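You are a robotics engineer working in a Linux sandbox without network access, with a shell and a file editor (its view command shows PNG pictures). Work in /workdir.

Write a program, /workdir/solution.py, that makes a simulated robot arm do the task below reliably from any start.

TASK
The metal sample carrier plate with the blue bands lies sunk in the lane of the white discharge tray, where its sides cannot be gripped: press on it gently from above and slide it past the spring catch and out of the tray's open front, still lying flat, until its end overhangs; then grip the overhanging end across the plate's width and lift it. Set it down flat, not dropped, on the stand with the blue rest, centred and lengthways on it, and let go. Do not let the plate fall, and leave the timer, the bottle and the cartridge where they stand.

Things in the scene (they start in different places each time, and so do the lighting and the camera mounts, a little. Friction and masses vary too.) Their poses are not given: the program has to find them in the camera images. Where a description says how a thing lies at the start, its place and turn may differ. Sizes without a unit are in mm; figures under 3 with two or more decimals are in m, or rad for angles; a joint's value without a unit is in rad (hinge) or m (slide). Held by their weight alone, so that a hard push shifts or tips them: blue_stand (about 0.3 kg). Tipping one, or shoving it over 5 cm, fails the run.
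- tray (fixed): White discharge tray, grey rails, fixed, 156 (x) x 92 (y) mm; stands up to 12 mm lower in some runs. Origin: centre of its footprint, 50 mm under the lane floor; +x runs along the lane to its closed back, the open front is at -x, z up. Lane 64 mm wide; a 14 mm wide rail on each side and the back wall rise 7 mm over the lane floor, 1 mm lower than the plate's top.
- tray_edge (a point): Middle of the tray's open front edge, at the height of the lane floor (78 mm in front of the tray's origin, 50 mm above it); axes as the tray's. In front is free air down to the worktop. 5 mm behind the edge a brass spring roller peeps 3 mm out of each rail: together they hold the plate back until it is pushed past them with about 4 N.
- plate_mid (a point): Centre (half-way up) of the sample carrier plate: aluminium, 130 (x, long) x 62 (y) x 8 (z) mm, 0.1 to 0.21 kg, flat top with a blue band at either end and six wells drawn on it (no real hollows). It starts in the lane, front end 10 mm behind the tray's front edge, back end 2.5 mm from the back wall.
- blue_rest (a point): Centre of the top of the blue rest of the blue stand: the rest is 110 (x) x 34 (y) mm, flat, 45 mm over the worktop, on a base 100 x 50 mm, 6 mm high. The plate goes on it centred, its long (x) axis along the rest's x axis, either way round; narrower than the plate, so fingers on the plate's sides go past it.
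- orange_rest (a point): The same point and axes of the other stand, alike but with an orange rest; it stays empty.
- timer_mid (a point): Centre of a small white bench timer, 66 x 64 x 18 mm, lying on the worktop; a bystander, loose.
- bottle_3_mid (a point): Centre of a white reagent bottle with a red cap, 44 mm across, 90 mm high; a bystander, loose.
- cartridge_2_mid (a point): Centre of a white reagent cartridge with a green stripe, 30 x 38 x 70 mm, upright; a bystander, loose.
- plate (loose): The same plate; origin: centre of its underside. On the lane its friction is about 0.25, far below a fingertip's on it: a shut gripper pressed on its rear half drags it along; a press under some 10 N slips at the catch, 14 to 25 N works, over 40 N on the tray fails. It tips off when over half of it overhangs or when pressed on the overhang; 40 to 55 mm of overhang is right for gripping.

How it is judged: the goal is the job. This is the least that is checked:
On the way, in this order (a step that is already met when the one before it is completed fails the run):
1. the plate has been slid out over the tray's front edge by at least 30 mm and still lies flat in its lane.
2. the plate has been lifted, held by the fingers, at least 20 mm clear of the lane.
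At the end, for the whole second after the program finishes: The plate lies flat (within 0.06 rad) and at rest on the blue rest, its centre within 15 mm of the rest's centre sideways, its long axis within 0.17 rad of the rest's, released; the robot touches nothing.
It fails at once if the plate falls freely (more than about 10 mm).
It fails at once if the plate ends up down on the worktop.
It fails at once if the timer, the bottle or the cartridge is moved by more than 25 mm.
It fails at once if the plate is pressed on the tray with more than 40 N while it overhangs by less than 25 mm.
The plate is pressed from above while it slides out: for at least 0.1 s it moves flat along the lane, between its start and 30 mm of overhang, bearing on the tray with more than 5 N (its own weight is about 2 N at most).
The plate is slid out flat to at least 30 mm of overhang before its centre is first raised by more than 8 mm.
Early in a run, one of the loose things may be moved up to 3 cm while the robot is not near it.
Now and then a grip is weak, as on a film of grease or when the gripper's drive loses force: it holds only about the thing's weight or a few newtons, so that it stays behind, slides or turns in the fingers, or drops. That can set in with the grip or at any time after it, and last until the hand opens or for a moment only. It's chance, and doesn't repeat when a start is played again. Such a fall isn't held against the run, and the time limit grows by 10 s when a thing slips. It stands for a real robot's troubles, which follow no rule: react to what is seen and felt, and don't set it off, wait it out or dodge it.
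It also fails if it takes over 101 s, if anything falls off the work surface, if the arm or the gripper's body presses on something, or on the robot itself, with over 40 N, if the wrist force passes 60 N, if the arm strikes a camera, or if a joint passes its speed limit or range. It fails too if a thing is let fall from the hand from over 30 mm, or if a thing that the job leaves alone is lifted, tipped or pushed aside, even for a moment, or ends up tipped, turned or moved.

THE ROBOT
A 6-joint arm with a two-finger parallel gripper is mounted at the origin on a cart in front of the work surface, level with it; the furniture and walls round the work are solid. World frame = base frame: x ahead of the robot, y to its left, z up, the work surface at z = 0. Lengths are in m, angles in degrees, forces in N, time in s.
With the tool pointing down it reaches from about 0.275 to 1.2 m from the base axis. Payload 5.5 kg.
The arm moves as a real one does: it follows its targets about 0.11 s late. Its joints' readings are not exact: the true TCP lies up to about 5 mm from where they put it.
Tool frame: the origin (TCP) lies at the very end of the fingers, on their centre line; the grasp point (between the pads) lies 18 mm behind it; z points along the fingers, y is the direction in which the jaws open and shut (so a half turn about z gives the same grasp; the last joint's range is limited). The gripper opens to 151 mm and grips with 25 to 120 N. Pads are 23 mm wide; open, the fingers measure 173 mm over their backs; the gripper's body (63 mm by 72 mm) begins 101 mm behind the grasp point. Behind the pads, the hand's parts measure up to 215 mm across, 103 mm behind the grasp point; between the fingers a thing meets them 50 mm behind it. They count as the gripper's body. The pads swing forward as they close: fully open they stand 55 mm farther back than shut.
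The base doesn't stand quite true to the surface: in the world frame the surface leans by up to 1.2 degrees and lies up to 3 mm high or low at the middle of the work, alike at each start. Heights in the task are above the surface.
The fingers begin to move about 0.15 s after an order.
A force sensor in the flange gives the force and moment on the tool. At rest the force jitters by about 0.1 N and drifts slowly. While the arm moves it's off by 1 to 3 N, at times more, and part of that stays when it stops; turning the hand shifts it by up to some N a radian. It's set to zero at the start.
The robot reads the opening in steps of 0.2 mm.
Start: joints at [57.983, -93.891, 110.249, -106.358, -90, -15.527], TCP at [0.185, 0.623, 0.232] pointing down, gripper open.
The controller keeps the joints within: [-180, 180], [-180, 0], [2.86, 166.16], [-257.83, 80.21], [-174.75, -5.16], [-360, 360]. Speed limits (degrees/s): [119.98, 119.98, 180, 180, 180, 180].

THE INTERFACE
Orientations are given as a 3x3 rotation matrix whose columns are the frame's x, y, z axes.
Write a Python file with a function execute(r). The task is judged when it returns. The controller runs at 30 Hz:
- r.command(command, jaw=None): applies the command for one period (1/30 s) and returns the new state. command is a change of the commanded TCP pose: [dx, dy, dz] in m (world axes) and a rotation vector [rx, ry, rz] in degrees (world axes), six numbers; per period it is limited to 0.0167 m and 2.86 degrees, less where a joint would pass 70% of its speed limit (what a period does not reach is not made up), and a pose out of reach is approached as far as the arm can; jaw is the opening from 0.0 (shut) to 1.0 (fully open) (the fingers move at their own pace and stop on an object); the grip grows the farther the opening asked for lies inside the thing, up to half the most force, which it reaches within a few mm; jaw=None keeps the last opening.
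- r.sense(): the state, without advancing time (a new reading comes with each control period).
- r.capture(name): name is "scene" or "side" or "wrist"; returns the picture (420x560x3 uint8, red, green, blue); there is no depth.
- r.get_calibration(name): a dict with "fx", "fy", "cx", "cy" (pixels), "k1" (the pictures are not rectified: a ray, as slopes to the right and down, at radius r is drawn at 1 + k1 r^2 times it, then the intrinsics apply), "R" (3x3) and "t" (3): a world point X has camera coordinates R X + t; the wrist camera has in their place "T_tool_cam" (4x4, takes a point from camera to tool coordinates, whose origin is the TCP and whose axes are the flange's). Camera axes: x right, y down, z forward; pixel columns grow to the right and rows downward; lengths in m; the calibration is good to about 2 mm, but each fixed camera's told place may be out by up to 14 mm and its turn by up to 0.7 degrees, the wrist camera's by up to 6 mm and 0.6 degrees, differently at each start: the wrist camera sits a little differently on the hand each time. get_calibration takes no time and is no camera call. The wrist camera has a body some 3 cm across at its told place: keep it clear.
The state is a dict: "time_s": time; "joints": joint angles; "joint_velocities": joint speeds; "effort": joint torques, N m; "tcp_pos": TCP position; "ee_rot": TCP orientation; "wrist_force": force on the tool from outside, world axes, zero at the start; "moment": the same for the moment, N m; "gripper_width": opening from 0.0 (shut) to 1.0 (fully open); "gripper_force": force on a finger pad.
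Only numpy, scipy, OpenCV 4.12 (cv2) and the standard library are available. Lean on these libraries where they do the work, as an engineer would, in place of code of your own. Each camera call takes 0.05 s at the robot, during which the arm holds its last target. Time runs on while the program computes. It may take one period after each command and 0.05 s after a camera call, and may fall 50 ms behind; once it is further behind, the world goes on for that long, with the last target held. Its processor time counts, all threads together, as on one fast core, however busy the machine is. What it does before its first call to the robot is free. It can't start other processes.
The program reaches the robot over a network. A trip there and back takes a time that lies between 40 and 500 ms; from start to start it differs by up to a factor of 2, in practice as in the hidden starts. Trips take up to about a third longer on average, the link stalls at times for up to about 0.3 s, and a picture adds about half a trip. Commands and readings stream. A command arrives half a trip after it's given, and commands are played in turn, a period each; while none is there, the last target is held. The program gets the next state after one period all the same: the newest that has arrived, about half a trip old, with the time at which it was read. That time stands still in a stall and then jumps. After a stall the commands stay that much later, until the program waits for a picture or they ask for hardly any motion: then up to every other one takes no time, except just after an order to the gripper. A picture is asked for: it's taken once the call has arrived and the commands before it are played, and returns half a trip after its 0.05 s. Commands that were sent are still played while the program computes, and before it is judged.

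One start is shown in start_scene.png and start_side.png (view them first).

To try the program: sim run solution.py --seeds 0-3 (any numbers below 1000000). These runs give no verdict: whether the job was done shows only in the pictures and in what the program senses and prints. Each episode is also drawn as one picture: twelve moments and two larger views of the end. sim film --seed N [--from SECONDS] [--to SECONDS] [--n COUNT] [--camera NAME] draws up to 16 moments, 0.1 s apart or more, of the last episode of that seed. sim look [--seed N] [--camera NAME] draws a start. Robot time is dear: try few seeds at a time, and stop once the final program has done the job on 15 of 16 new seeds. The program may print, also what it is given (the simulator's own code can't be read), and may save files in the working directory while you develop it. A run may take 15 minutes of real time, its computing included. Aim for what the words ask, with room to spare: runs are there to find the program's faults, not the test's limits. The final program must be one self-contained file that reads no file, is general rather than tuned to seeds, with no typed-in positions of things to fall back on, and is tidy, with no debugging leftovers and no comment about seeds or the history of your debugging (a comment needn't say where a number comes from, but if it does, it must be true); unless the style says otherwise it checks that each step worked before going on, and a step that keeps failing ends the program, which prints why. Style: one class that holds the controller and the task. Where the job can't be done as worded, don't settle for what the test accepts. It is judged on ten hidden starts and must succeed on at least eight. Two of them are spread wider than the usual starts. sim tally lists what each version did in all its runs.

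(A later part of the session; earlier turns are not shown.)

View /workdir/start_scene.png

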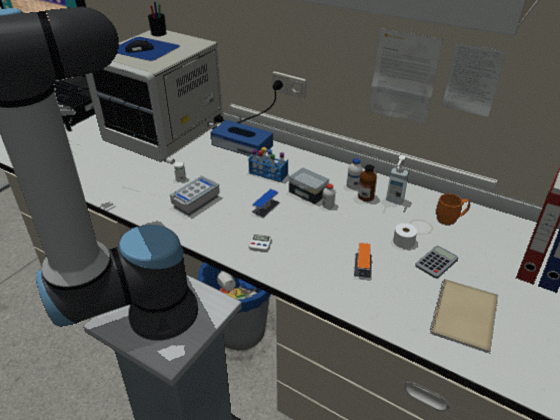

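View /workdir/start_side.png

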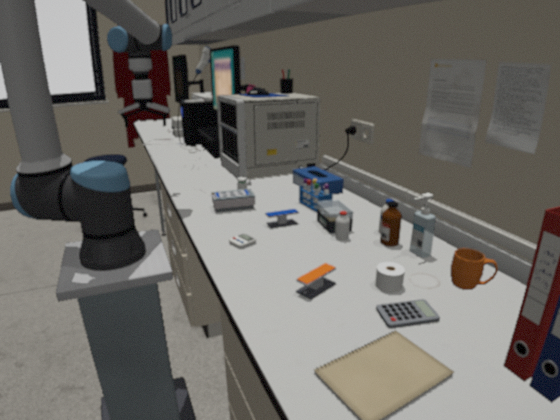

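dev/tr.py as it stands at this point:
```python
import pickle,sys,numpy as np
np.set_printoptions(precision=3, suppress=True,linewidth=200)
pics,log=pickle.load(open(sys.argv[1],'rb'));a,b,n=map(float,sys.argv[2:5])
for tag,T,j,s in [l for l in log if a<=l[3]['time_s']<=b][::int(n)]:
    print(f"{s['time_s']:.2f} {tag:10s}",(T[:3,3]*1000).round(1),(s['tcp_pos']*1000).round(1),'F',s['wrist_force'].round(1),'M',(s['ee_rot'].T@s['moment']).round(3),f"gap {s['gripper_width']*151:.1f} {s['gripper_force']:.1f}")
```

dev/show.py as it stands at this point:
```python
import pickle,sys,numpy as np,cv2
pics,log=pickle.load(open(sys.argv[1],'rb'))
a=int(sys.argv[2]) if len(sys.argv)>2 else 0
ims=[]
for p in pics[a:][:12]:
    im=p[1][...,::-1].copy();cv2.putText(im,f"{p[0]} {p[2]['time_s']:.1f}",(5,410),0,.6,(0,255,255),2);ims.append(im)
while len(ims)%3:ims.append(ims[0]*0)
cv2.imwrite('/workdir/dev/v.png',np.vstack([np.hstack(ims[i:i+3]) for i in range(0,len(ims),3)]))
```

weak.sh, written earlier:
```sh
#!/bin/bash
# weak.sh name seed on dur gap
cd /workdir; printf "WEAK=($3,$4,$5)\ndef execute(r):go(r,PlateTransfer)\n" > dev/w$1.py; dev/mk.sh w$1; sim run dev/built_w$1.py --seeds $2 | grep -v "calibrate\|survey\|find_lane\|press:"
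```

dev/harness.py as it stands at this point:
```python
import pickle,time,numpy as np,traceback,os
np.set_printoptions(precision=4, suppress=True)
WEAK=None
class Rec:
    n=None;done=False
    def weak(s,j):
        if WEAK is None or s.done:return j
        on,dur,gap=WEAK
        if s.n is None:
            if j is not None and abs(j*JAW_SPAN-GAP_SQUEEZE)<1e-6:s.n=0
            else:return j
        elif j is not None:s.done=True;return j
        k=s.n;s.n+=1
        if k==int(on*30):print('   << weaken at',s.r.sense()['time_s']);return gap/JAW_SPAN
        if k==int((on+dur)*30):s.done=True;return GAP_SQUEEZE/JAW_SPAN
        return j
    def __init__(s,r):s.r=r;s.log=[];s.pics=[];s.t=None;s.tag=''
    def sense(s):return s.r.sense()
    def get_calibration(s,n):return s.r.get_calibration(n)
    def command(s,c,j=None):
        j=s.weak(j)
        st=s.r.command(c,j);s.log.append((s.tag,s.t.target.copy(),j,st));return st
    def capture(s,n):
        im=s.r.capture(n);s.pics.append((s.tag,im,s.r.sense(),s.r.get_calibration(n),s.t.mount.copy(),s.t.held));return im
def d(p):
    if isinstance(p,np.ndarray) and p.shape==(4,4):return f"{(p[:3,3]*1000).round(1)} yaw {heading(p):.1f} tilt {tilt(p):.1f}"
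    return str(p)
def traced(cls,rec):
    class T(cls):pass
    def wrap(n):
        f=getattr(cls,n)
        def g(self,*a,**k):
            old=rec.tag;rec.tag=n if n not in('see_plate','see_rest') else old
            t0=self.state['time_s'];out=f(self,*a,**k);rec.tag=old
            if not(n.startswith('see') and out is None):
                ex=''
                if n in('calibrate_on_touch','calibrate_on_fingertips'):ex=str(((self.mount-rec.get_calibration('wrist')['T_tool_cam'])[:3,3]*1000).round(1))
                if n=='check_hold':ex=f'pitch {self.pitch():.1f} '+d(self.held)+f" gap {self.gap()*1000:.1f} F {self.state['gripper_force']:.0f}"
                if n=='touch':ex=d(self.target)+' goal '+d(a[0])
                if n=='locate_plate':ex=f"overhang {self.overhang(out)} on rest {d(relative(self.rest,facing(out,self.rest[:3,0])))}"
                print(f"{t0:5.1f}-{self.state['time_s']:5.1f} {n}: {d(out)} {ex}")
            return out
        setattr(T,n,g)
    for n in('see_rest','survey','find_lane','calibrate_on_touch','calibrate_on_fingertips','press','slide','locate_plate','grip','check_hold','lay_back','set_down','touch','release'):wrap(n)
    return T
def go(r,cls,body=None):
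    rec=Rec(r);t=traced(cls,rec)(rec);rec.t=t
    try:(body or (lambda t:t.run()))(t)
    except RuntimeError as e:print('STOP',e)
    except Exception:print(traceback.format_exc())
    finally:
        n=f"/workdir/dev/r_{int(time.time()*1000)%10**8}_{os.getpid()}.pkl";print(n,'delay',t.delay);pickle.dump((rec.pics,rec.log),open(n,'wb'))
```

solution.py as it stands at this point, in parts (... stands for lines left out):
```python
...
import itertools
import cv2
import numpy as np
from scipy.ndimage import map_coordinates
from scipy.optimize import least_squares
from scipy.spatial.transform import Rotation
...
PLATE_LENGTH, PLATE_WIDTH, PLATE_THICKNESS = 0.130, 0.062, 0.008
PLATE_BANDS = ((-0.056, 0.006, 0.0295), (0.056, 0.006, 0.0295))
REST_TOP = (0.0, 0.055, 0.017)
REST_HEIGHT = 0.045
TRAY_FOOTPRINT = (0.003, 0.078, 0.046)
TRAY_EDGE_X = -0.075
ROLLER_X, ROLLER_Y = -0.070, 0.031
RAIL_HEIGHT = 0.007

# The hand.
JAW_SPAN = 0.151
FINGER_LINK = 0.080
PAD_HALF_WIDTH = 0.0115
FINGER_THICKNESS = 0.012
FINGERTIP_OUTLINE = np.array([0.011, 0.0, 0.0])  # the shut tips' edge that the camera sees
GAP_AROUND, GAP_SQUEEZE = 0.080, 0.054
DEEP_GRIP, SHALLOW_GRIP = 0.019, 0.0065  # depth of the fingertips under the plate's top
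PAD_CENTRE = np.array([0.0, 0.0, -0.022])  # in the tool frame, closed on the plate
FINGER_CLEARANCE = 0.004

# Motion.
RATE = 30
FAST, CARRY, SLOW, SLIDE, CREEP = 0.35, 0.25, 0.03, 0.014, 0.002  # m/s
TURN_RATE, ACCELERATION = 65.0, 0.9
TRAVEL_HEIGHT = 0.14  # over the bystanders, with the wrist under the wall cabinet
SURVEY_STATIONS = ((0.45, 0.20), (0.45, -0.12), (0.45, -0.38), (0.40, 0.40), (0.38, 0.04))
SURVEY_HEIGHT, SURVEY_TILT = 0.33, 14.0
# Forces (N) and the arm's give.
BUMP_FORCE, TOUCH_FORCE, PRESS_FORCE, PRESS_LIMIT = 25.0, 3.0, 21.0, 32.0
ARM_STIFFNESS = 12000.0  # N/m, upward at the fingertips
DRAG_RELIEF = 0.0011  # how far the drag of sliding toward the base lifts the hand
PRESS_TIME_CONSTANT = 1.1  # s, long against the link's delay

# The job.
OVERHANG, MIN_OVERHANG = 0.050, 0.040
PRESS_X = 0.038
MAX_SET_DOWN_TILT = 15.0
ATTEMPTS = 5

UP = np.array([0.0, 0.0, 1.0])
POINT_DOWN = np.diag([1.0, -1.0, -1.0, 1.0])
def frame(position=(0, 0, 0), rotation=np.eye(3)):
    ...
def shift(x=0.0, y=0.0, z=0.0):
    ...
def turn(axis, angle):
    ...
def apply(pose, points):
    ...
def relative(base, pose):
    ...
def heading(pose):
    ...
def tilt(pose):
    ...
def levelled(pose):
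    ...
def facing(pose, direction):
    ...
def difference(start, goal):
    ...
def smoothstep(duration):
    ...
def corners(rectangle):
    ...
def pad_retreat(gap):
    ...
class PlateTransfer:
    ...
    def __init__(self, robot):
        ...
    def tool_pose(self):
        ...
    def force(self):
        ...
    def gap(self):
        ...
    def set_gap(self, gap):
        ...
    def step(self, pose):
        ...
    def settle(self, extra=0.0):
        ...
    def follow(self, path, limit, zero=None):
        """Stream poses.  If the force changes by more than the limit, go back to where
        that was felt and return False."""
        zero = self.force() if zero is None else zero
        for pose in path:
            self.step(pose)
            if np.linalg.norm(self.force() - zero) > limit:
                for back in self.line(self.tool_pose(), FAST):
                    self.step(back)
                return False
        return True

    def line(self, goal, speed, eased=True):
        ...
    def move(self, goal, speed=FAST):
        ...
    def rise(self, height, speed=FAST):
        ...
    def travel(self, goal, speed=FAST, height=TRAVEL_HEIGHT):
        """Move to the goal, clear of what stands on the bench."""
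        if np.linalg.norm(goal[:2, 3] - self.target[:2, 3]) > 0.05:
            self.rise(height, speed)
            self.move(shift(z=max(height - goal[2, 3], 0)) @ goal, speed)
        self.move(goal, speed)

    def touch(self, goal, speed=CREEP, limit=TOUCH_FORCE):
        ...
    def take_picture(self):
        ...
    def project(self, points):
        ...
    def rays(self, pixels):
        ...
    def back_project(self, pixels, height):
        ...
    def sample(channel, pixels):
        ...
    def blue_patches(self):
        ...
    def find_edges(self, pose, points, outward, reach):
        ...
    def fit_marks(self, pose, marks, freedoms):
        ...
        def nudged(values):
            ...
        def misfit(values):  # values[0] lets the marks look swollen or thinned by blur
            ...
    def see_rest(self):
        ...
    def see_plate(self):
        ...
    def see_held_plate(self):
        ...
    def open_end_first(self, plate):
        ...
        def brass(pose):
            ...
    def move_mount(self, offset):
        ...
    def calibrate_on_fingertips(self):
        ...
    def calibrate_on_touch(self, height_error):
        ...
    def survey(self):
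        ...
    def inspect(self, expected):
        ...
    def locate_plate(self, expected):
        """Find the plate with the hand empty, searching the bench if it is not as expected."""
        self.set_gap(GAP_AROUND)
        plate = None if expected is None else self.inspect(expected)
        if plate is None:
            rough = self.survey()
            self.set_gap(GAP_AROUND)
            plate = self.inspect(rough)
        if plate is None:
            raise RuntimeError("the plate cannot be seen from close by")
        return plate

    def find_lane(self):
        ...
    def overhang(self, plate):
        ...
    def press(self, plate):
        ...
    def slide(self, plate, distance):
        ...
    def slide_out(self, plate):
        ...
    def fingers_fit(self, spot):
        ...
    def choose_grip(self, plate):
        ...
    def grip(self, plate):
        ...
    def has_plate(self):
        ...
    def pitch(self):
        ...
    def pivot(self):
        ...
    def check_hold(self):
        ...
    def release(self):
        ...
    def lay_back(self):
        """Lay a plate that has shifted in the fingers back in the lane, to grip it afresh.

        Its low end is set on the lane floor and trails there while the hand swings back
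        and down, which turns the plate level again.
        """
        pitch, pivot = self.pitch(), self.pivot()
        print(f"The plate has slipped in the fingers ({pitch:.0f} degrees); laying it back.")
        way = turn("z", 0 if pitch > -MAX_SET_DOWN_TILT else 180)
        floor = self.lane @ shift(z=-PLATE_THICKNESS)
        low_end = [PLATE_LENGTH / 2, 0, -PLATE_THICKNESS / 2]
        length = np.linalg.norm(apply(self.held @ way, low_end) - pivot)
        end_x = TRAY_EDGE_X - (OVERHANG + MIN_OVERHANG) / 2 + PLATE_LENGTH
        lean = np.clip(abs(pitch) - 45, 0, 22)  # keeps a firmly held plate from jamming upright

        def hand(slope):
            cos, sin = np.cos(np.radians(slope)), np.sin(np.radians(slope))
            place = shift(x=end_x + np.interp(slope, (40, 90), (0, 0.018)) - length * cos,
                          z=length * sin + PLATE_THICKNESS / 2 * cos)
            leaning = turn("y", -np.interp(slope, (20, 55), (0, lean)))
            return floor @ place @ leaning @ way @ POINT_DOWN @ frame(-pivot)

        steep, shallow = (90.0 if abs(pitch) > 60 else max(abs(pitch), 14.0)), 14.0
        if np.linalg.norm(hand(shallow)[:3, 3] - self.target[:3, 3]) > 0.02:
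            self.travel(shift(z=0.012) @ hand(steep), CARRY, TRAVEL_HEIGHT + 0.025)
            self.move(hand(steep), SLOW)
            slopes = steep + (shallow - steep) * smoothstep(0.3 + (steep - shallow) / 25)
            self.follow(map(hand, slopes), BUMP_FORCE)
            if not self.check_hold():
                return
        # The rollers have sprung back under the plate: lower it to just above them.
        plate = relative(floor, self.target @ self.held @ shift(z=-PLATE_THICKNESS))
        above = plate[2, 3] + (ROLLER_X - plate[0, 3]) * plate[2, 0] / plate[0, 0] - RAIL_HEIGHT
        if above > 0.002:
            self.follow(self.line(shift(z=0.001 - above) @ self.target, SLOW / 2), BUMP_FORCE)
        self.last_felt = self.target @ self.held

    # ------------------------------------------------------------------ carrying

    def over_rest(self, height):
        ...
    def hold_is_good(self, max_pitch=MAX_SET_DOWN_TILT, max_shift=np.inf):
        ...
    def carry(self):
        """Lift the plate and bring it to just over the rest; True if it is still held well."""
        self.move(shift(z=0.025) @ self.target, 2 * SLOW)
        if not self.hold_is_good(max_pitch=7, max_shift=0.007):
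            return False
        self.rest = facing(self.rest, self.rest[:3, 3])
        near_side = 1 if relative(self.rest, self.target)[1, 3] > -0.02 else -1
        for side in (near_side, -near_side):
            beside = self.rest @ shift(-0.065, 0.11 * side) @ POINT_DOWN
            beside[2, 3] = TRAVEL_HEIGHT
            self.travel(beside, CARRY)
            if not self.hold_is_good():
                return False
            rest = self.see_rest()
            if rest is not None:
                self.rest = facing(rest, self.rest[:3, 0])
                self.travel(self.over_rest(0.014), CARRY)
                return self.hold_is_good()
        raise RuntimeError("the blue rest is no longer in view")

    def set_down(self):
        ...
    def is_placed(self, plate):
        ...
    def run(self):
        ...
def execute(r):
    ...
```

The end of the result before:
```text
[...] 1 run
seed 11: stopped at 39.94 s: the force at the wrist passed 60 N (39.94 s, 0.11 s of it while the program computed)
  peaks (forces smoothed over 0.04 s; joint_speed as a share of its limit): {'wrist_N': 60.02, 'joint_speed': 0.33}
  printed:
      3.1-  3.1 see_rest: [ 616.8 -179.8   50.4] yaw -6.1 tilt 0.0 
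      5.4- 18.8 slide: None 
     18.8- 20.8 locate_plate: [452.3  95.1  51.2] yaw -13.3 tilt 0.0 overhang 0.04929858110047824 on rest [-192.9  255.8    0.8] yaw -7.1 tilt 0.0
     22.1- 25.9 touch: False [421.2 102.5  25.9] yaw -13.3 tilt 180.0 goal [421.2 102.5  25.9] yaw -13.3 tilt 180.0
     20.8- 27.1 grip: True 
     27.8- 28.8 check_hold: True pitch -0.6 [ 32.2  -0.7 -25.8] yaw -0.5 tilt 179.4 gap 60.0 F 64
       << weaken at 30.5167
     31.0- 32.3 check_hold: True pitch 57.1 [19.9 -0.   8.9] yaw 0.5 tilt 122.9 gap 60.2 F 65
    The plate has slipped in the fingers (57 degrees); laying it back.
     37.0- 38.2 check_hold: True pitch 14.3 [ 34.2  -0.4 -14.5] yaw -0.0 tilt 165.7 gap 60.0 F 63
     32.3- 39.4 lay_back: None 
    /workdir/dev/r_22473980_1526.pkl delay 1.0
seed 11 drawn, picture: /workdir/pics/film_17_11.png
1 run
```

```bash
cd /workdir; python3 dev/tr.py dev/r_22473980_1526.pkl 34.5 41 3; python3 dev/show.py dev/r_22473980_1526.pkl 3; sim film --seed 11 --from 34 --to 40 --n 12 --camera wrist
```

View /workdir/dev/v.png

```text
34.51 lay_back   [479.2  88.5 124.4] [480.5  86.  164.8] F [-4.2  3.9 -1.7] M [ 0.147 -0.996 -0.043] gap 60.2 64.8
34.59 lay_back   [479.2  88.5 121.9] [479.4  88.1 164.3] F [-3.8  3.  -1. ] M [ 0.041 -0.825 -0.036] gap 60.2 64.7
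34.69 lay_back   [479.2  88.5 119. ] [479.4  88.5 159.8] F [-3.8  3.7 -1. ] M [-0.025 -0.735 -0.029] gap 60.2 64.7
34.73 lay_back   [479.2  88.5 116.5] [479.4  88.5 157.3] F [-3.1  3.5 -1.1] M [-0.036 -0.73  -0.045] gap 60.2 64.7
34.90 lay_back   [479.2  88.5 114.8] [479.2  88.5 139.7] F [-2.8  2.6 -1.9] M [-0.025 -0.772 -0.034] gap 60.2 64.8
35.01 lay_back   [479.2  88.5 114.4] [479.   88.5 130.5] F [-2.5  2.8 -2.3] M [-0.039 -0.795 -0.042] gap 60.2 64.8
35.11 lay_back   [478.3  88.7 114. ] [478.9  88.5 126.6] F [-2.9  3.2 -1.8] M [-0.031 -0.789 -0.042] gap 60.2 64.8
35.23 lay_back   [476.4  89.1 113. ] [479.   88.5 125.3] F [-3.3  3.5 -1.3] M [-0.035 -0.783 -0.05 ] gap 60.2 64.8
35.33 lay_back   [473.6  89.8 111.5] [479.2  88.5 123.9] F [-3.   2.7 -1.4] M [-0.033 -0.739 -0.048] gap 60.2 64.7
35.46 lay_back   [470.   90.6 109.4] [479.2  88.5 120.6] F [-3.2  2.7 -1.8] M [-0.036 -0.764 -0.038] gap 60.2 64.8
35.56 lay_back   [465.9  91.6 106.9] [479.1  88.5 117.9] F [-3.1  3.5 -1.7] M [-0.036 -0.766 -0.041] gap 60.2 64.8
35.66 lay_back   [461.3  92.6 103.8] [479.1  88.5 115.6] F [-3.1  3.  -1.9] M [-0.026 -0.776 -0.034] gap 60.2 64.8
35.76 lay_back   [456.5  93.8 100.3] [479.   88.5 114.5] F [-3.1  2.7 -1.3] M [-0.043 -0.748 -0.034] gap 60.2 64.8
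35.87 lay_back   [451.5  94.9  96.4] [478.3  88.7 113.9] F [-3.   2.6 -1.2] M [-0.037 -0.72  -0.039] gap 60.2 64.8
35.97 lay_back   [447.2  95.9  92.2] [476.6  89.1 113. ] F [-3.   2.6 -1.4] M [-0.03  -0.759 -0.039] gap 60.2 64.7
36.07 lay_back   [443.6  96.8  87.7] [473.9  89.7 111.5] F [-3.   2.8 -1.6] M [-0.023 -0.746 -0.026] gap 60.2 64.7
36.15 lay_back   [440.2  97.6  83. ] [471.1  90.3 110. ] F [-3.2  2.3 -1.8] M [-0.033 -0.712 -0.039] gap 60.2 64.7
36.25 lay_back   [437.1  98.3  78.3] [467.2  91.2 107.6] F [-2.7  2.8 -1.1] M [-0.028 -0.662 -0.036] gap 60.2 64.7
36.33 lay_back   [434.5  98.9  73.7] [463.9  92.  105.5] F [-2.5  3.1 -1.1] M [-0.027 -0.611 -0.051] gap 60.2 64.7
36.42 lay_back   [432.2  99.4  69.2] [459.7  93.  102.7] F [-1.   2.4  5.3] M [-0.071  0.858 -0.044] gap 60.2 64.5
36.52 lay_back   [430.2  99.9  65.1] [455.7  94.   99.8] F [-0.8  2.9  5.1] M [-0.047  0.805 -0.042] gap 60.2 63.1
36.62 lay_back   [428.9 100.2  61.4] [450.9  95.1  95.8] F [-1.9  2.1  4.6] M [-0.038  0.75  -0.027] gap 60.2 62.8
36.72 lay_back   [428.  100.4  58.4] [446.8  96.1  91.4] F [-4.3  3.1  7. ] M [-0.045 -0.33  -0.038] gap 60.2 62.3
36.87 lay_back   [427.3 100.6  56.1] [441.4  97.3  84.4] F [-4.5  2.6  6.2] M [ 0.003 -0.382 -0.035] gap 60.0 62.4
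36.94 lay_back   [427.  100.7  54.6] [439.   97.9  80.9] F [-4.6  3.   5.9] M [-0.011 -0.289 -0.05 ] gap 60.0 62.6
37.02 check_hold [426.8 100.7  54.1] [436.6  98.5  76.9] F [-4.1  2.9  5.1] M [ 0.032 -0.244 -0.037] gap 60.0 62.7
37.02 check_hold [426.8 100.7  54.1] [436.6  98.5  76.9] F [-4.1  2.9  5.1] M [ 0.032 -0.244 -0.037] gap 60.0 62.7
37.20 check_hold [426.8 100.7  54.1] [432.3  99.4  69. ] F [-2.9  3.3  5.1] M [ 0.082 -0.15  -0.055] gap 60.0 62.8
38.25 lay_back   [426.8 100.7  54.1] [427.1 100.7  54.3] F [-3.7  3.5  4.5] M [ 0.233 -0.19  -0.073] gap 60.0 63.0
38.25 lay_back   [426.8 100.7  53.7] [427.1 100.7  54.3] F [-3.7  3.5  4.5] M [ 0.233 -0.19  -0.073] gap 60.0 63.0
38.30 lay_back   [426.8 100.7  52.9] [427.1 100.7  54.3] F [-3.6  3.4  4.4] M [ 0.226 -0.182 -0.084] gap 60.0 63.0
38.40 lay_back   [426.8 100.7  51.9] [427.1 100.7  54.3] F [-3.5  3.5  4.3] M [ 0.227 -0.179 -0.067] gap 60.0 63.0
38.58 lay_back   [426.8 100.7  50.6] [427.1 100.7  54.3] F [-3.6  3.8  4.5] M [ 0.224 -0.185 -0.064] gap 60.0 63.0
38.74 lay_back   [426.8 100.7  49.2] [427.1 100.7  54.3] F [-3.6  3.6  4.5] M [ 0.233 -0.188 -0.069] gap 60.0 63.0
38.84 lay_back   [426.8 100.7  47.7] [427.1 100.7  54.3] F [-3.6  3.5  4.4] M [ 0.225 -0.2   -0.082] gap 60.0 63.0
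38.94 lay_back   [426.8 100.7  46.3] [427.1 100.7  54.2] F [-3.3  3.6  4.4] M [ 0.232 -0.134 -0.067] gap 60.0 63.0
39.04 lay_back   [426.8 100.7  44.9] [427.1 100.7  53.8] F [-3.2  3.1  4.4] M [ 0.217 -0.138 -0.078] gap 60.0 63.0
39.16 lay_back   [426.8 100.7  43.8] [427.1 100.7  52.8] F [-3.3  3.6  4.3] M [ 0.239 -0.117 -0.074] gap 60.0 63.0
39.26 lay_back   [426.8 100.7  42.9] [427.1 100.7  51.7] F [-3.   3.6  4.5] M [ 0.227 -0.108 -0.073] gap 60.0 63.0
39.34 lay_back   [426.8 100.7  42.4] [427.1 100.7  50.6] F [-3.3  4.   5. ] M [ 0.246 -0.116 -0.073] gap 60.0 63.0
39.43 release    [426.8 100.7  42.3] [427.1 100.7  49.3] F [-3.5  3.8  4.2] M [ 0.234 -0.09  -0.081] gap 60.0 63.0
39.54 release    [426.8 100.7  42.3] [427.1 100.7  47.7] F [-2.8  3.7  4.3] M [ 0.295 -0.09  -0.075] gap 60.0 63.0
39.60 release    [426.8 100.7  42.3] [427.1 100.7  46.9] F [-3.4  3.6  4.5] M [ 0.292 -0.09  -0.083] gap 60.0 63.0
picture: /workdir/pics/part_0_11.png
```

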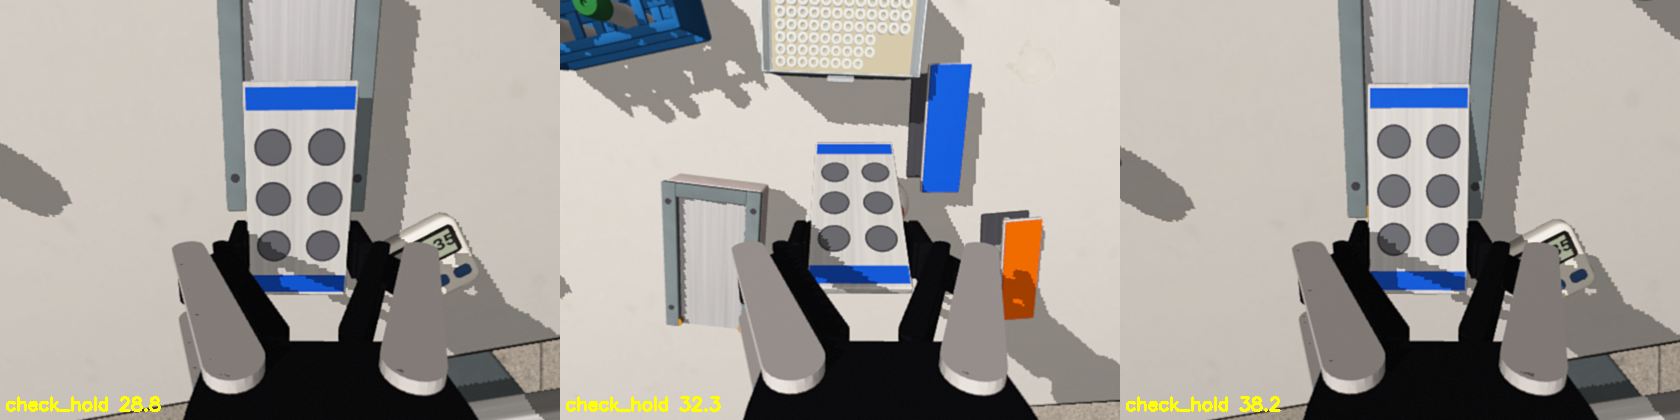

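```bash
cd /workdir; python3 - <<'E'
s=open('solution.py').read()
def rep(a,b):
    global s
    assert s.count(a)==1,a
    s=s.replace(a,b)
def between(a,b,new):
    global s
    i=s.index(a);j=s.index(b,i);s=s[:i]+new+s[j:]
rep("OVERHANG, MIN_OVERHANG = 0.050, 0.040","MIN_OVERHANG, OVERHANG, MAX_OVERHANG = 0.040, 0.050, 0.055")
rep("""        end_x = TRAY_EDGE_X - (OVERHANG + MIN_OVERHANG) / 2 + PLATE_LENGTH
""","""        steep, shallow = (90.0 if abs(pitch) > 60 else max(abs(pitch), 14.0)), 14.0
        clear_x = TRAY_EDGE_X - PAD_HALF_WIDTH - FINGER_CLEARANCE  # fingers in front of the tray
        end_x = max(clear_x - 0.001 + pivot[0] + length * np.cos(np.radians(shallow)),
                    TRAY_EDGE_X - MAX_OVERHANG + PLATE_LENGTH)
""")
rep("""        steep, shallow = (90.0 if abs(pitch) > 60 else max(abs(pitch), 14.0)), 14.0
        if np.linalg""","        if np.linalg")
between("        # The rollers have sprung back","        self.last_felt = self.target @ self.held",'''        # The rollers have sprung back under the plate: lower it to just above them.
        plate = relative(floor, self.target @ self.held @ shift(z=-PLATE_THICKNESS))
        lowest = plate[2, 3] + (ROLLER_X - plate[0, 3]) * plate[2, 0] / plate[0, 0]
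        tips = relative(floor, self.target @ shift(z=-pad_retreat(PLATE_WIDTH)))[:3, 3]
        if tips[0] > clear_x + 0.002:
            lowest = min(lowest, tips[2])
        descent = lowest - RAIL_HEIGHT - 0.002
        if descent > 0:
            self.follow(self.line(shift(z=-descent) @ self.target, SLOW / 2), BUMP_FORCE)
''')
open('solution.py','w').write(s)
E
dev/weak.sh B 11 3.8 0.4 0.0619; dev/weak.sh C 12 3.8 99 0.06192;  dev/weak.sh D 13 4.2 0.3 0.064
```

```text
seed 11: ran (66.88 s, 0.33 s of it while the program computed)
  peaks (forces smoothed over 0.04 s; joint_speed as a share of its limit): {'wrist_N': 21.05, 'joint_speed': 0.33}
  printed:
      3.1-  3.1 see_rest: [ 616.8 -179.8   50.4] yaw -6.1 tilt 0.0 
      5.4- 18.7 slide: None 
     18.7- 20.7 locate_plate: [452.3  95.1  51.2] yaw -13.3 tilt 0.0 overhang 0.04929308446906836 on rest [-192.9  255.8    0.8] yaw -7.1 tilt 0.0
     22.1- 25.9 touch: False [421.2 102.5  25.9] yaw -13.3 tilt 180.0 goal [421.2 102.5  25.9] yaw -13.3 tilt 180.0
     20.7- 27.2 grip: True 
     27.8- 29.0 check_hold: True pitch -0.7 [ 32.2  -0.7 -25.8] yaw -0.5 tilt 179.3 gap 60.0 F 64
       << weaken at 30.5833
     31.2- 32.4 check_hold: True pitch 55.4 [21.  -0.1  6.7] yaw 0.4 tilt 124.6 gap 60.2 F 65
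    The plate has slipped in the fingers (55 degrees); laying it back.
     37.0- 38.2 check_hold: True pitch 14.9 [ 34.1  -0.5 -15.9] yaw -0.0 tilt 165.1 gap 60.0 F 63
     32.4- 39.2 lay_back: None 
     39.2- 40.9 release: None 
     40.9- 42.6 locate_plate: [454.3  93.8  58.5] yaw -13.1 tilt 5.4 overhang 0.04707174341438396 on rest [-190.8  254.7    8.1] yaw -7.0 tilt 5.4
     44.1- 47.5 touch: False [419.  101.7  36.5] yaw -13.1 tilt 174.6 goal [419.  101.7  36.5] yaw -13.1 tilt 174.6
     42.6- 48.7 grip: True 
     49.4- 50.6 check_hold: True pitch -1.2 [ 34.1  -0.8 -23.9] yaw -0.7 tilt 178.8 gap 60.0 F 64
     52.7- 54.0 check_hold: True pitch -1.2 [ 34.1  -0.8 -23.8] yaw -0.7 tilt 178.8 gap 60.0 F 64
     54.0- 54.0 see_rest: [ 615.2 -152.2   45.1] yaw -5.6 tilt 0.0 
     55.6- 56.7 check_hold: True pitch -1.3 [ 34.1  -0.8 -23.9] yaw -0.7 tilt 178.7 gap 60.0 F 64
     57.2- 61.6 touch: True [ 580.7 -149.3   31.7] yaw -6.3 tilt 178.7 goal [ 580.7 -149.3   23. ] yaw -6.3 tilt 178.7
     56.7- 61.6 set_down: None 
     61.6- 63.4 release: None 
     63.4- 65.2 locate_plate: [ 614.9 -153.7   54.9] yaw -5.5 tilt 0.0 overhang None on rest [-0.2 -1.5  9.8] yaw 0.1 tilt 0.0
    The plate lies on the blue rest.
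    /workdir/dev/r_22569883_1603.pkl delay 0.933299999999997
seed 11 drawn, picture: /workdir/pics/film_18_11.png
1 run
seed 12: ran (68.89 s, 0.27 s of it while the program computed)
  peaks (forces smoothed over 0.04 s; joint_speed as a share of its limit): {'wrist_N': 22.12, 'joint_speed': 0.34}
  printed:
      3.1-  3.1 see_rest: [483.1 -22.   46.2] yaw -4.6 tilt 0.0 
      5.6- 21.6 slide: None 
     21.6- 23.5 locate_plate: [362.  327.1  44.7] yaw -5.8 tilt 0.0 overhang 0.04903456837614822 on rest [-148.6  338.3   -1.4] yaw -1.3 tilt 0.0
     24.9- 28.3 touch: False [330.1 330.4  19.5] yaw -5.8 tilt 180.0 goal [330.1 330.4  19.5] yaw -5.8 tilt 180.0
     23.5- 29.6 grip: True 
     30.1- 31.2 check_hold: True pitch -0.4 [ 31.8   0.1 -25.2] yaw 0.3 tilt 179.6 gap 60.0 F 64
       << weaken at 32.8417
     33.7- 34.6 check_hold: True pitch 72.5 [11.  -0.2 14.1] yaw -0.7 tilt 107.5 gap 62.0 F 5
    The plate has slipped in the fingers (72 degrees); laying it back.
     40.9- 41.9 check_hold: True pitch 12.6 [ 33.1  -0.2 -13.3] yaw 0.2 tilt 167.4 gap 62.0 F 4
     34.6- 42.5 lay_back: None 
     42.5- 44.2 release: None 
     44.2- 45.9 locate_plate: [362.4 326.9  52.2] yaw -6.1 tilt 5.7 overhang 0.04852209235162198 on rest [-148.1  338.2    6. ] yaw -1.5 tilt 5.7
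     47.3- 50.5 touch: False [327.3 330.7  30.3] yaw -6.1 tilt 174.3 goal [327.3 330.7  30.3] yaw -6.1 tilt 174.3
     45.9- 51.6 grip: True 
     52.2- 53.4 check_hold: True pitch -1.1 [ 32.6   0.1 -23.4] yaw 0.4 tilt 178.9 gap 59.7 F 64
     55.8- 56.9 check_hold: True pitch -0.9 [ 32.5   0.1 -23.2] yaw 0.4 tilt 179.1 gap 59.7 F 64
     56.9- 56.9 see_rest: [469.6 -14.4  42. ] yaw -4.4 tilt 0.0 
     58.5- 59.6 check_hold: True pitch -1.0 [ 32.5   0.1 -23.3] yaw 0.3 tilt 179.0 gap 59.7 F 64
     60.0- 63.9 touch: True [436.8 -11.9  29.8] yaw -4.1 tilt 179.0 goal [436.8 -11.9  20.3] yaw -4.1 tilt 179.0
     59.6- 63.9 set_down: None 
     63.9- 65.6 release: None 
     65.6- 67.3 locate_plate: [469.6 -14.6  53. ] yaw -4.4 tilt 0.0 overhang None on rest [-0.  -0.1 11. ] yaw 0.1 tilt 0.0
    The plate lies on the blue rest.
    /workdir/dev/r_22630759_1626.pkl delay 0.8583999999999975
seed 12 drawn, picture: /workdir/pics/film_19_12.png
1 run
seed 13: ran (63.45 s, 0.32 s of it while the program computed)
  peaks (forces smoothed over 0.04 s; joint_speed as a share of its limit): {'wrist_N': 21.66, 'joint_speed': 0.33}
  printed:
      3.1-  3.1 see_rest: [ 521.  -201.4   39.5] yaw 7.4 tilt 0.0 
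      5.6- 22.4 slide: None 
     22.4- 24.4 locate_plate: [523.8  95.5  54. ] yaw -2.0 tilt 0.0 overhang 0.04947915549094409 on rest [ 41.1 294.1  14.5] yaw -9.4 tilt 0.0
     25.8- 29.7 touch: False [491.8  96.6  28.8] yaw -2.0 tilt 180.0 goal [491.8  96.6  28.8] yaw -2.0 tilt 180.0
     24.4- 31.0 grip: True 
     31.6- 32.7 check_hold: True pitch -0.6 [ 31.3  -0.3 -26. ] yaw -0.4 tilt 179.4 gap 60.0 F 64
       << weaken at 34.725
     34.9- 36.1 check_hold: False pitch -0.6 [ 31.3  -0.3 -26. ] yaw -0.4 tilt 179.4 gap 54.0 F 0
    The plate has slipped out of the fingers.
     36.1- 37.3 release: None 
     37.3- 39.2 locate_plate: [ 474.  -109.6    8.5] yaw 19.2 tilt 0.0 overhang None on rest [-34.8  97.2 -31. ] yaw 11.8 tilt 0.0
     40.9- 44.8 touch: False [ 474.  -109.6   -4.2] yaw 19.2 tilt 180.0 goal [ 474.  -109.6   -4.2] yaw 19.2 tilt 180.0
     39.2- 46.1 grip: True 
     46.7- 47.7 check_hold: True pitch -0.6 [ -0.8  -0.2 -11.6] yaw 0.1 tilt 179.4 gap 59.1 F 64
     48.7- 49.8 check_hold: True pitch -0.5 [ -0.8  -0.2 -11.4] yaw 0.1 tilt 179.5 gap 59.1 F 64
     49.8- 49.8 see_rest: [ 513.2 -215.9   43.9] yaw 8.0 tilt 0.0 
     51.5- 52.7 check_hold: True pitch -0.5 [ -0.9  -0.2 -11.4] yaw 0.1 tilt 179.5 gap 59.1 F 64
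     53.1- 57.6 touch: True [ 514.  -216.    42.4] yaw 8.0 tilt 179.5 goal [ 513.9 -216.    33.5] yaw 8.0 tilt 179.5
     52.7- 57.6 set_down: None 
     57.6- 59.3 release: None 
     59.3- 61.8 locate_plate: [ 513.8 -217.    54. ] yaw 7.8 tilt 0.0 overhang None on rest [ 0.4 -1.2 10.1] yaw -0.1 tilt 0.0
    The plate lies on the blue rest.
    /workdir/dev/r_22687448_1649.pkl delay 0.9083000000000055
seed 13 drawn, picture: /workdir/pics/film_20_13.png
1 run
```

View /workdir/pics/film_20_13.png

```bash
cd /workdir; sim film --seed 12 --from 32 --to 44 --n 12 --camera side
```

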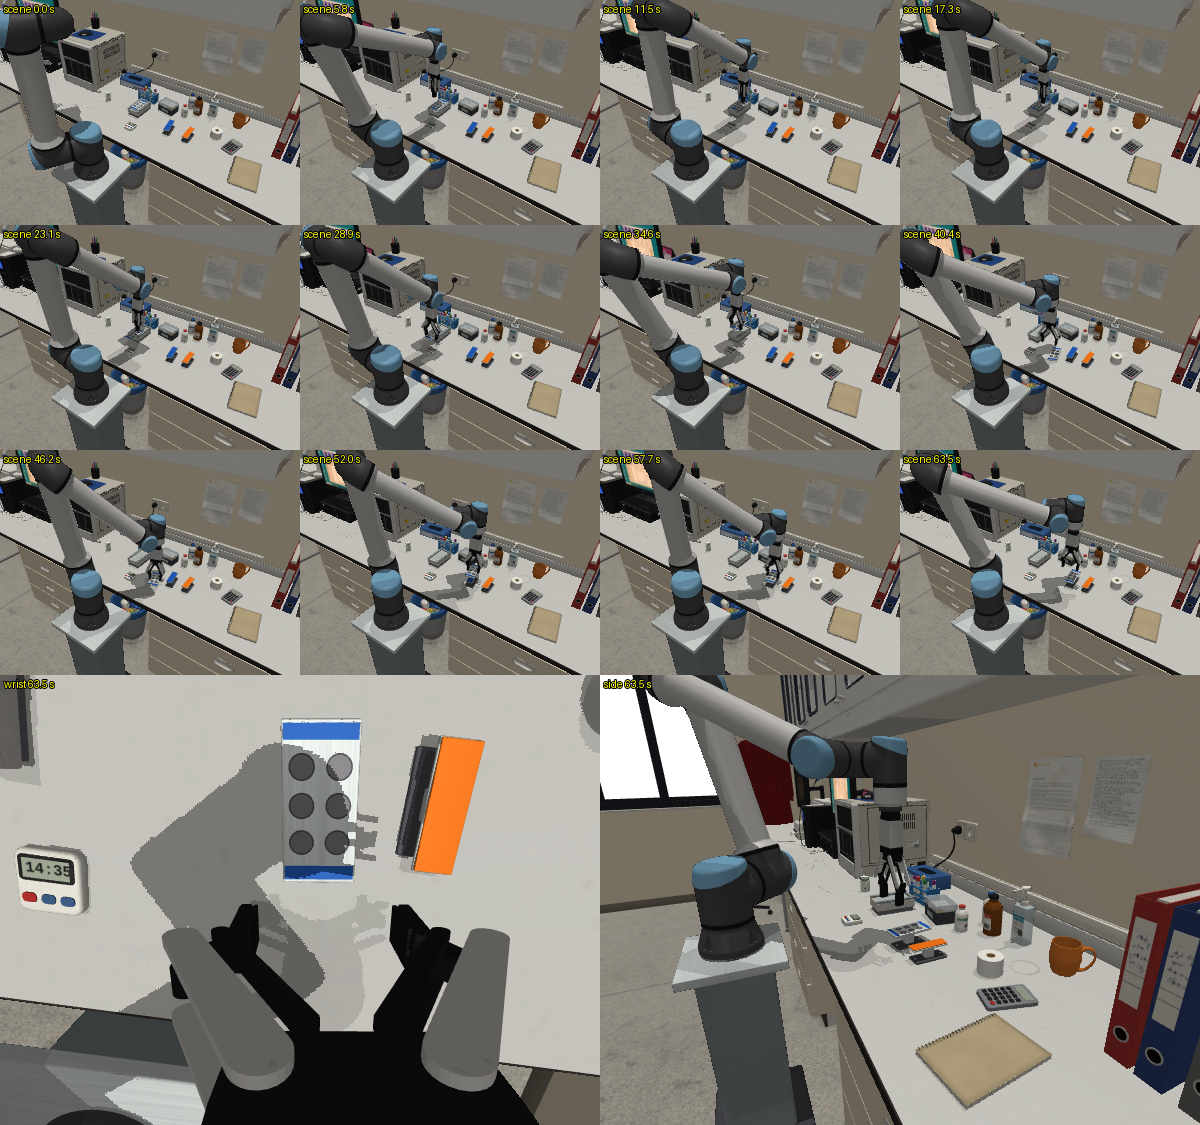

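```text
picture: /workdir/pics/part_1_12.png
```

```bash
cd /workdir; python3 - <<'E'
s=open('solution.py').read()
def rep(a,b):
    global s
    assert s.count(a)==1,a
    s=s.replace(a,b)
rep("GAP_AROUND, GAP_SQUEEZE = 0.080, 0.054","GAP_AROUND, GAP_RELEASE, GAP_SQUEEZE = 0.080, 0.073, 0.052")
rep("""        self.set_gap(GAP_AROUND)
        self.held = None
        self.settle(0.2)
        if self.gap() < PLATE_WIDTH + 0.008:""","""        self.set_gap(GAP_RELEASE)
        self.held = None
        self.settle(0.2)
        if self.gap() < GAP_RELEASE - 0.002:""")
rep("""        self.rest = facing(self.rest, self.rest[:3, 3])
""","""        self.rise(TRAVEL_HEIGHT, CARRY)
""")
open('solution.py','w').write(s)
h=open('dev/harness.py').read()
h=h.replace("on,dur,gap=WEAK","cap,on,dur,gap=WEAK").replace("<1e-6:s.n=0","<1e-6:s.n=0;s.p0=len(s.pics)").replace("        k=s.n;s.n+=1","        if len(s.pics)-s.p0<cap:return j\n        k=s.n;s.n+=1")
open('dev/harness.py','w').write(h)
E
sed -i 's/(\$3,\$4,\$5)/($3,$4,$5,$6)/' dev/weak.sh
dev/weak.sh E 14 2 0.7 99 0.06192; dev/weak.sh F 15 1 0.5 0.35 0.0621;  dev/weak.sh G 16 2 0.75 0.35 0.0620
```

```text
seed 14: ran (46.18 s, 0.27 s of it while the program computed)
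  peaks (forces smoothed over 0.04 s; joint_speed as a share of its limit): {'wrist_N': 21.85, 'joint_speed': 0.33}
  printed:
      3.0-  3.0 see_rest: [557.7 -58.9  49.5] yaw -26.4 tilt 0.0 
      5.2- 20.2 slide: None 
     20.2- 22.0 locate_plate: [436.1 202.4  52.2] yaw 26.9 tilt 0.0 overhang 0.049255493012657664 on rest [-225.1  179.9    2.7] yaw 53.3 tilt 0.0
     23.4- 26.9 touch: False [407.6 187.9  26.9] yaw 26.9 tilt 180.0 goal [407.6 187.9  26.9] yaw 26.9 tilt 180.0
     22.0- 28.2 grip: True 
     28.8- 29.9 check_hold: True pitch -0.2 [ 32.2  -0.  -24.9] yaw 0.1 tilt 179.8 gap 60.0 F 64
     31.9- 33.1 check_hold: True pitch -0.1 [ 32.3  -0.  -24.8] yaw 0.1 tilt 179.9 gap 60.0 F 64
     33.1- 33.1 see_rest: [581.4 -65.7  44.6] yaw -26.4 tilt 0.0 
       << weaken at 33.7583
     34.8- 35.9 check_hold: True pitch 6.0 [ 31.6  -0.1 -18.7] yaw 0.0 tilt 174.0 gap 62.0 F 4
     36.2- 40.9 touch: True [555.  -52.7  32.1] yaw -26.4 tilt 174.0 goal [555.  -52.7  23.7] yaw -26.4 tilt 174.0
     35.9- 40.9 set_down: None 
     40.9- 42.6 release: None 
     42.6- 44.5 locate_plate: [581.8 -65.8  54.3] yaw -26.4 tilt 0.0 overhang None on rest [0.4 0.1 9.7] yaw -0.0 tilt 0.0
    The plate lies on the blue rest.
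    /workdir/dev/r_22763454_1715.pkl delay 1.0
seed 14 drawn, picture: /workdir/pics/film_21_14.png
1 run
seed 15: ran (56.56 s, 0.08 s of it while the program computed)
  peaks (forces smoothed over 0.04 s; joint_speed as a share of its limit): {'wrist_N': 20.66, 'joint_speed': 0.49}
  printed:
      2.8-  2.8 see_rest: [480.9 -88.   43.4] yaw 9.5 tilt 0.0 
      4.8- 19.7 slide: None 
     19.7- 21.2 locate_plate: [442.8 178.4  49.4] yaw -12.4 tilt 0.0 overhang 0.049074480289962405 on rest [  6.6 269.    5.9] yaw -21.9 tilt 0.0
     22.6- 25.6 touch: False [411.5 185.3  24.1] yaw -12.4 tilt 180.0 goal [411.5 185.3  24.1] yaw -12.4 tilt 180.0
     21.2- 26.6 grip: True 
     27.3- 28.2 check_hold: True pitch 0.0 [ 32.7  -0.  -24.5] yaw 0.2 tilt 180.0 gap 60.0 F 64
       << weaken at 28.6417
     30.1- 30.9 check_hold: False pitch 0.0 [ 32.7  -0.  -24.5] yaw 0.2 tilt 180.0 gap 52.0 F 0
    The plate has slipped out of the fingers.
     30.9- 31.8 release: None 
     31.8- 33.9 locate_plate: [328.7 208.8   5.5] yaw -35.3 tilt 0.0 overhang None on rest [-100.9  317.9  -37.9] yaw -44.8 tilt 0.0
     35.5- 39.3 touch: False [328.7 208.8  -7.3] yaw -35.3 tilt 180.0 goal [328.7 208.8  -7.3] yaw -35.3 tilt 180.0
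     33.9- 40.4 grip: True 
     41.0- 41.8 check_hold: True pitch -0.4 [  1.1  -0.2 -12.4] yaw -0.0 tilt 179.6 gap 59.1 F 64
     44.1- 44.9 check_hold: True pitch -0.3 [  1.1  -0.2 -12.4] yaw -0.1 tilt 179.7 gap 59.1 F 64
     44.9- 44.9 see_rest: [503.  -77.1  43.7] yaw 9.7 tilt 0.0 
     46.6- 47.4 check_hold: True pitch -0.4 [  1.1  -0.2 -12.5] yaw -0.0 tilt 179.6 gap 59.1 F 64
     47.8- 51.3 touch: True [501.9 -77.4  41.9] yaw 9.7 tilt 179.6 goal [501.9 -77.5  32.2] yaw 9.7 tilt 179.6
     47.4- 51.3 set_down: None 
     51.3- 52.7 release: None 
     52.7- 55.0 locate_plate: [501.8 -77.4  53.7] yaw 9.5 tilt 0.0 overhang None on rest [-1.2 -0.1 10. ] yaw -0.2 tilt 0.0
    The plate lies on the blue rest.
    /workdir/dev/r_22814317_1738.pkl delay 0.7915999999999969
seed 15 drawn, picture: /workdir/pics/film_22_15.png
1 run
seed 16: ran (37.34 s, 0.19 s of it while the program computed)
  peaks (forces smoothed over 0.04 s; joint_speed as a share of its limit): {'wrist_N': 21.99, 'joint_speed': 0.33}
  printed:
      2.9-  2.9 see_rest: [511.4 -59.7  46. ] yaw 2.4 tilt 0.0 
      5.2- 20.5 slide: None 
     20.5- 22.3 locate_plate: [410.5 271.9  44.7] yaw 2.2 tilt 0.0 overhang 0.04917808584642239 on rest [-86.7 335.6  -1.3] yaw -0.2 tilt 0.0
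     23.7- 27.1 touch: False [378.6 270.7  19.5] yaw 2.2 tilt 180.0 goal [378.6 270.7  19.5] yaw 2.2 tilt 180.0
     22.3- 28.3 grip: True 
     29.0- 29.9 check_hold: True pitch -0.6 [ 32.   -0.5 -25.2] yaw -0.1 tilt 179.4 gap 60.0 F 64
     32.1- 33.1 check_hold: True pitch -0.7 [ 32.   -0.4 -25.3] yaw -0.2 tilt 179.3 gap 60.0 F 64
     33.1- 33.1 see_rest: [509.1 -76.7  43.1] yaw 2.7 tilt 0.0 
       << weaken at 33.825
    STOP the hand met something at [ 0.476 -0.078  0.049]
    /workdir/dev/r_22853700_1762.pkl delay 0.8417000000000044
seed 16 drawn, picture: /workdir/pics/film_23_16.png
1 run
```

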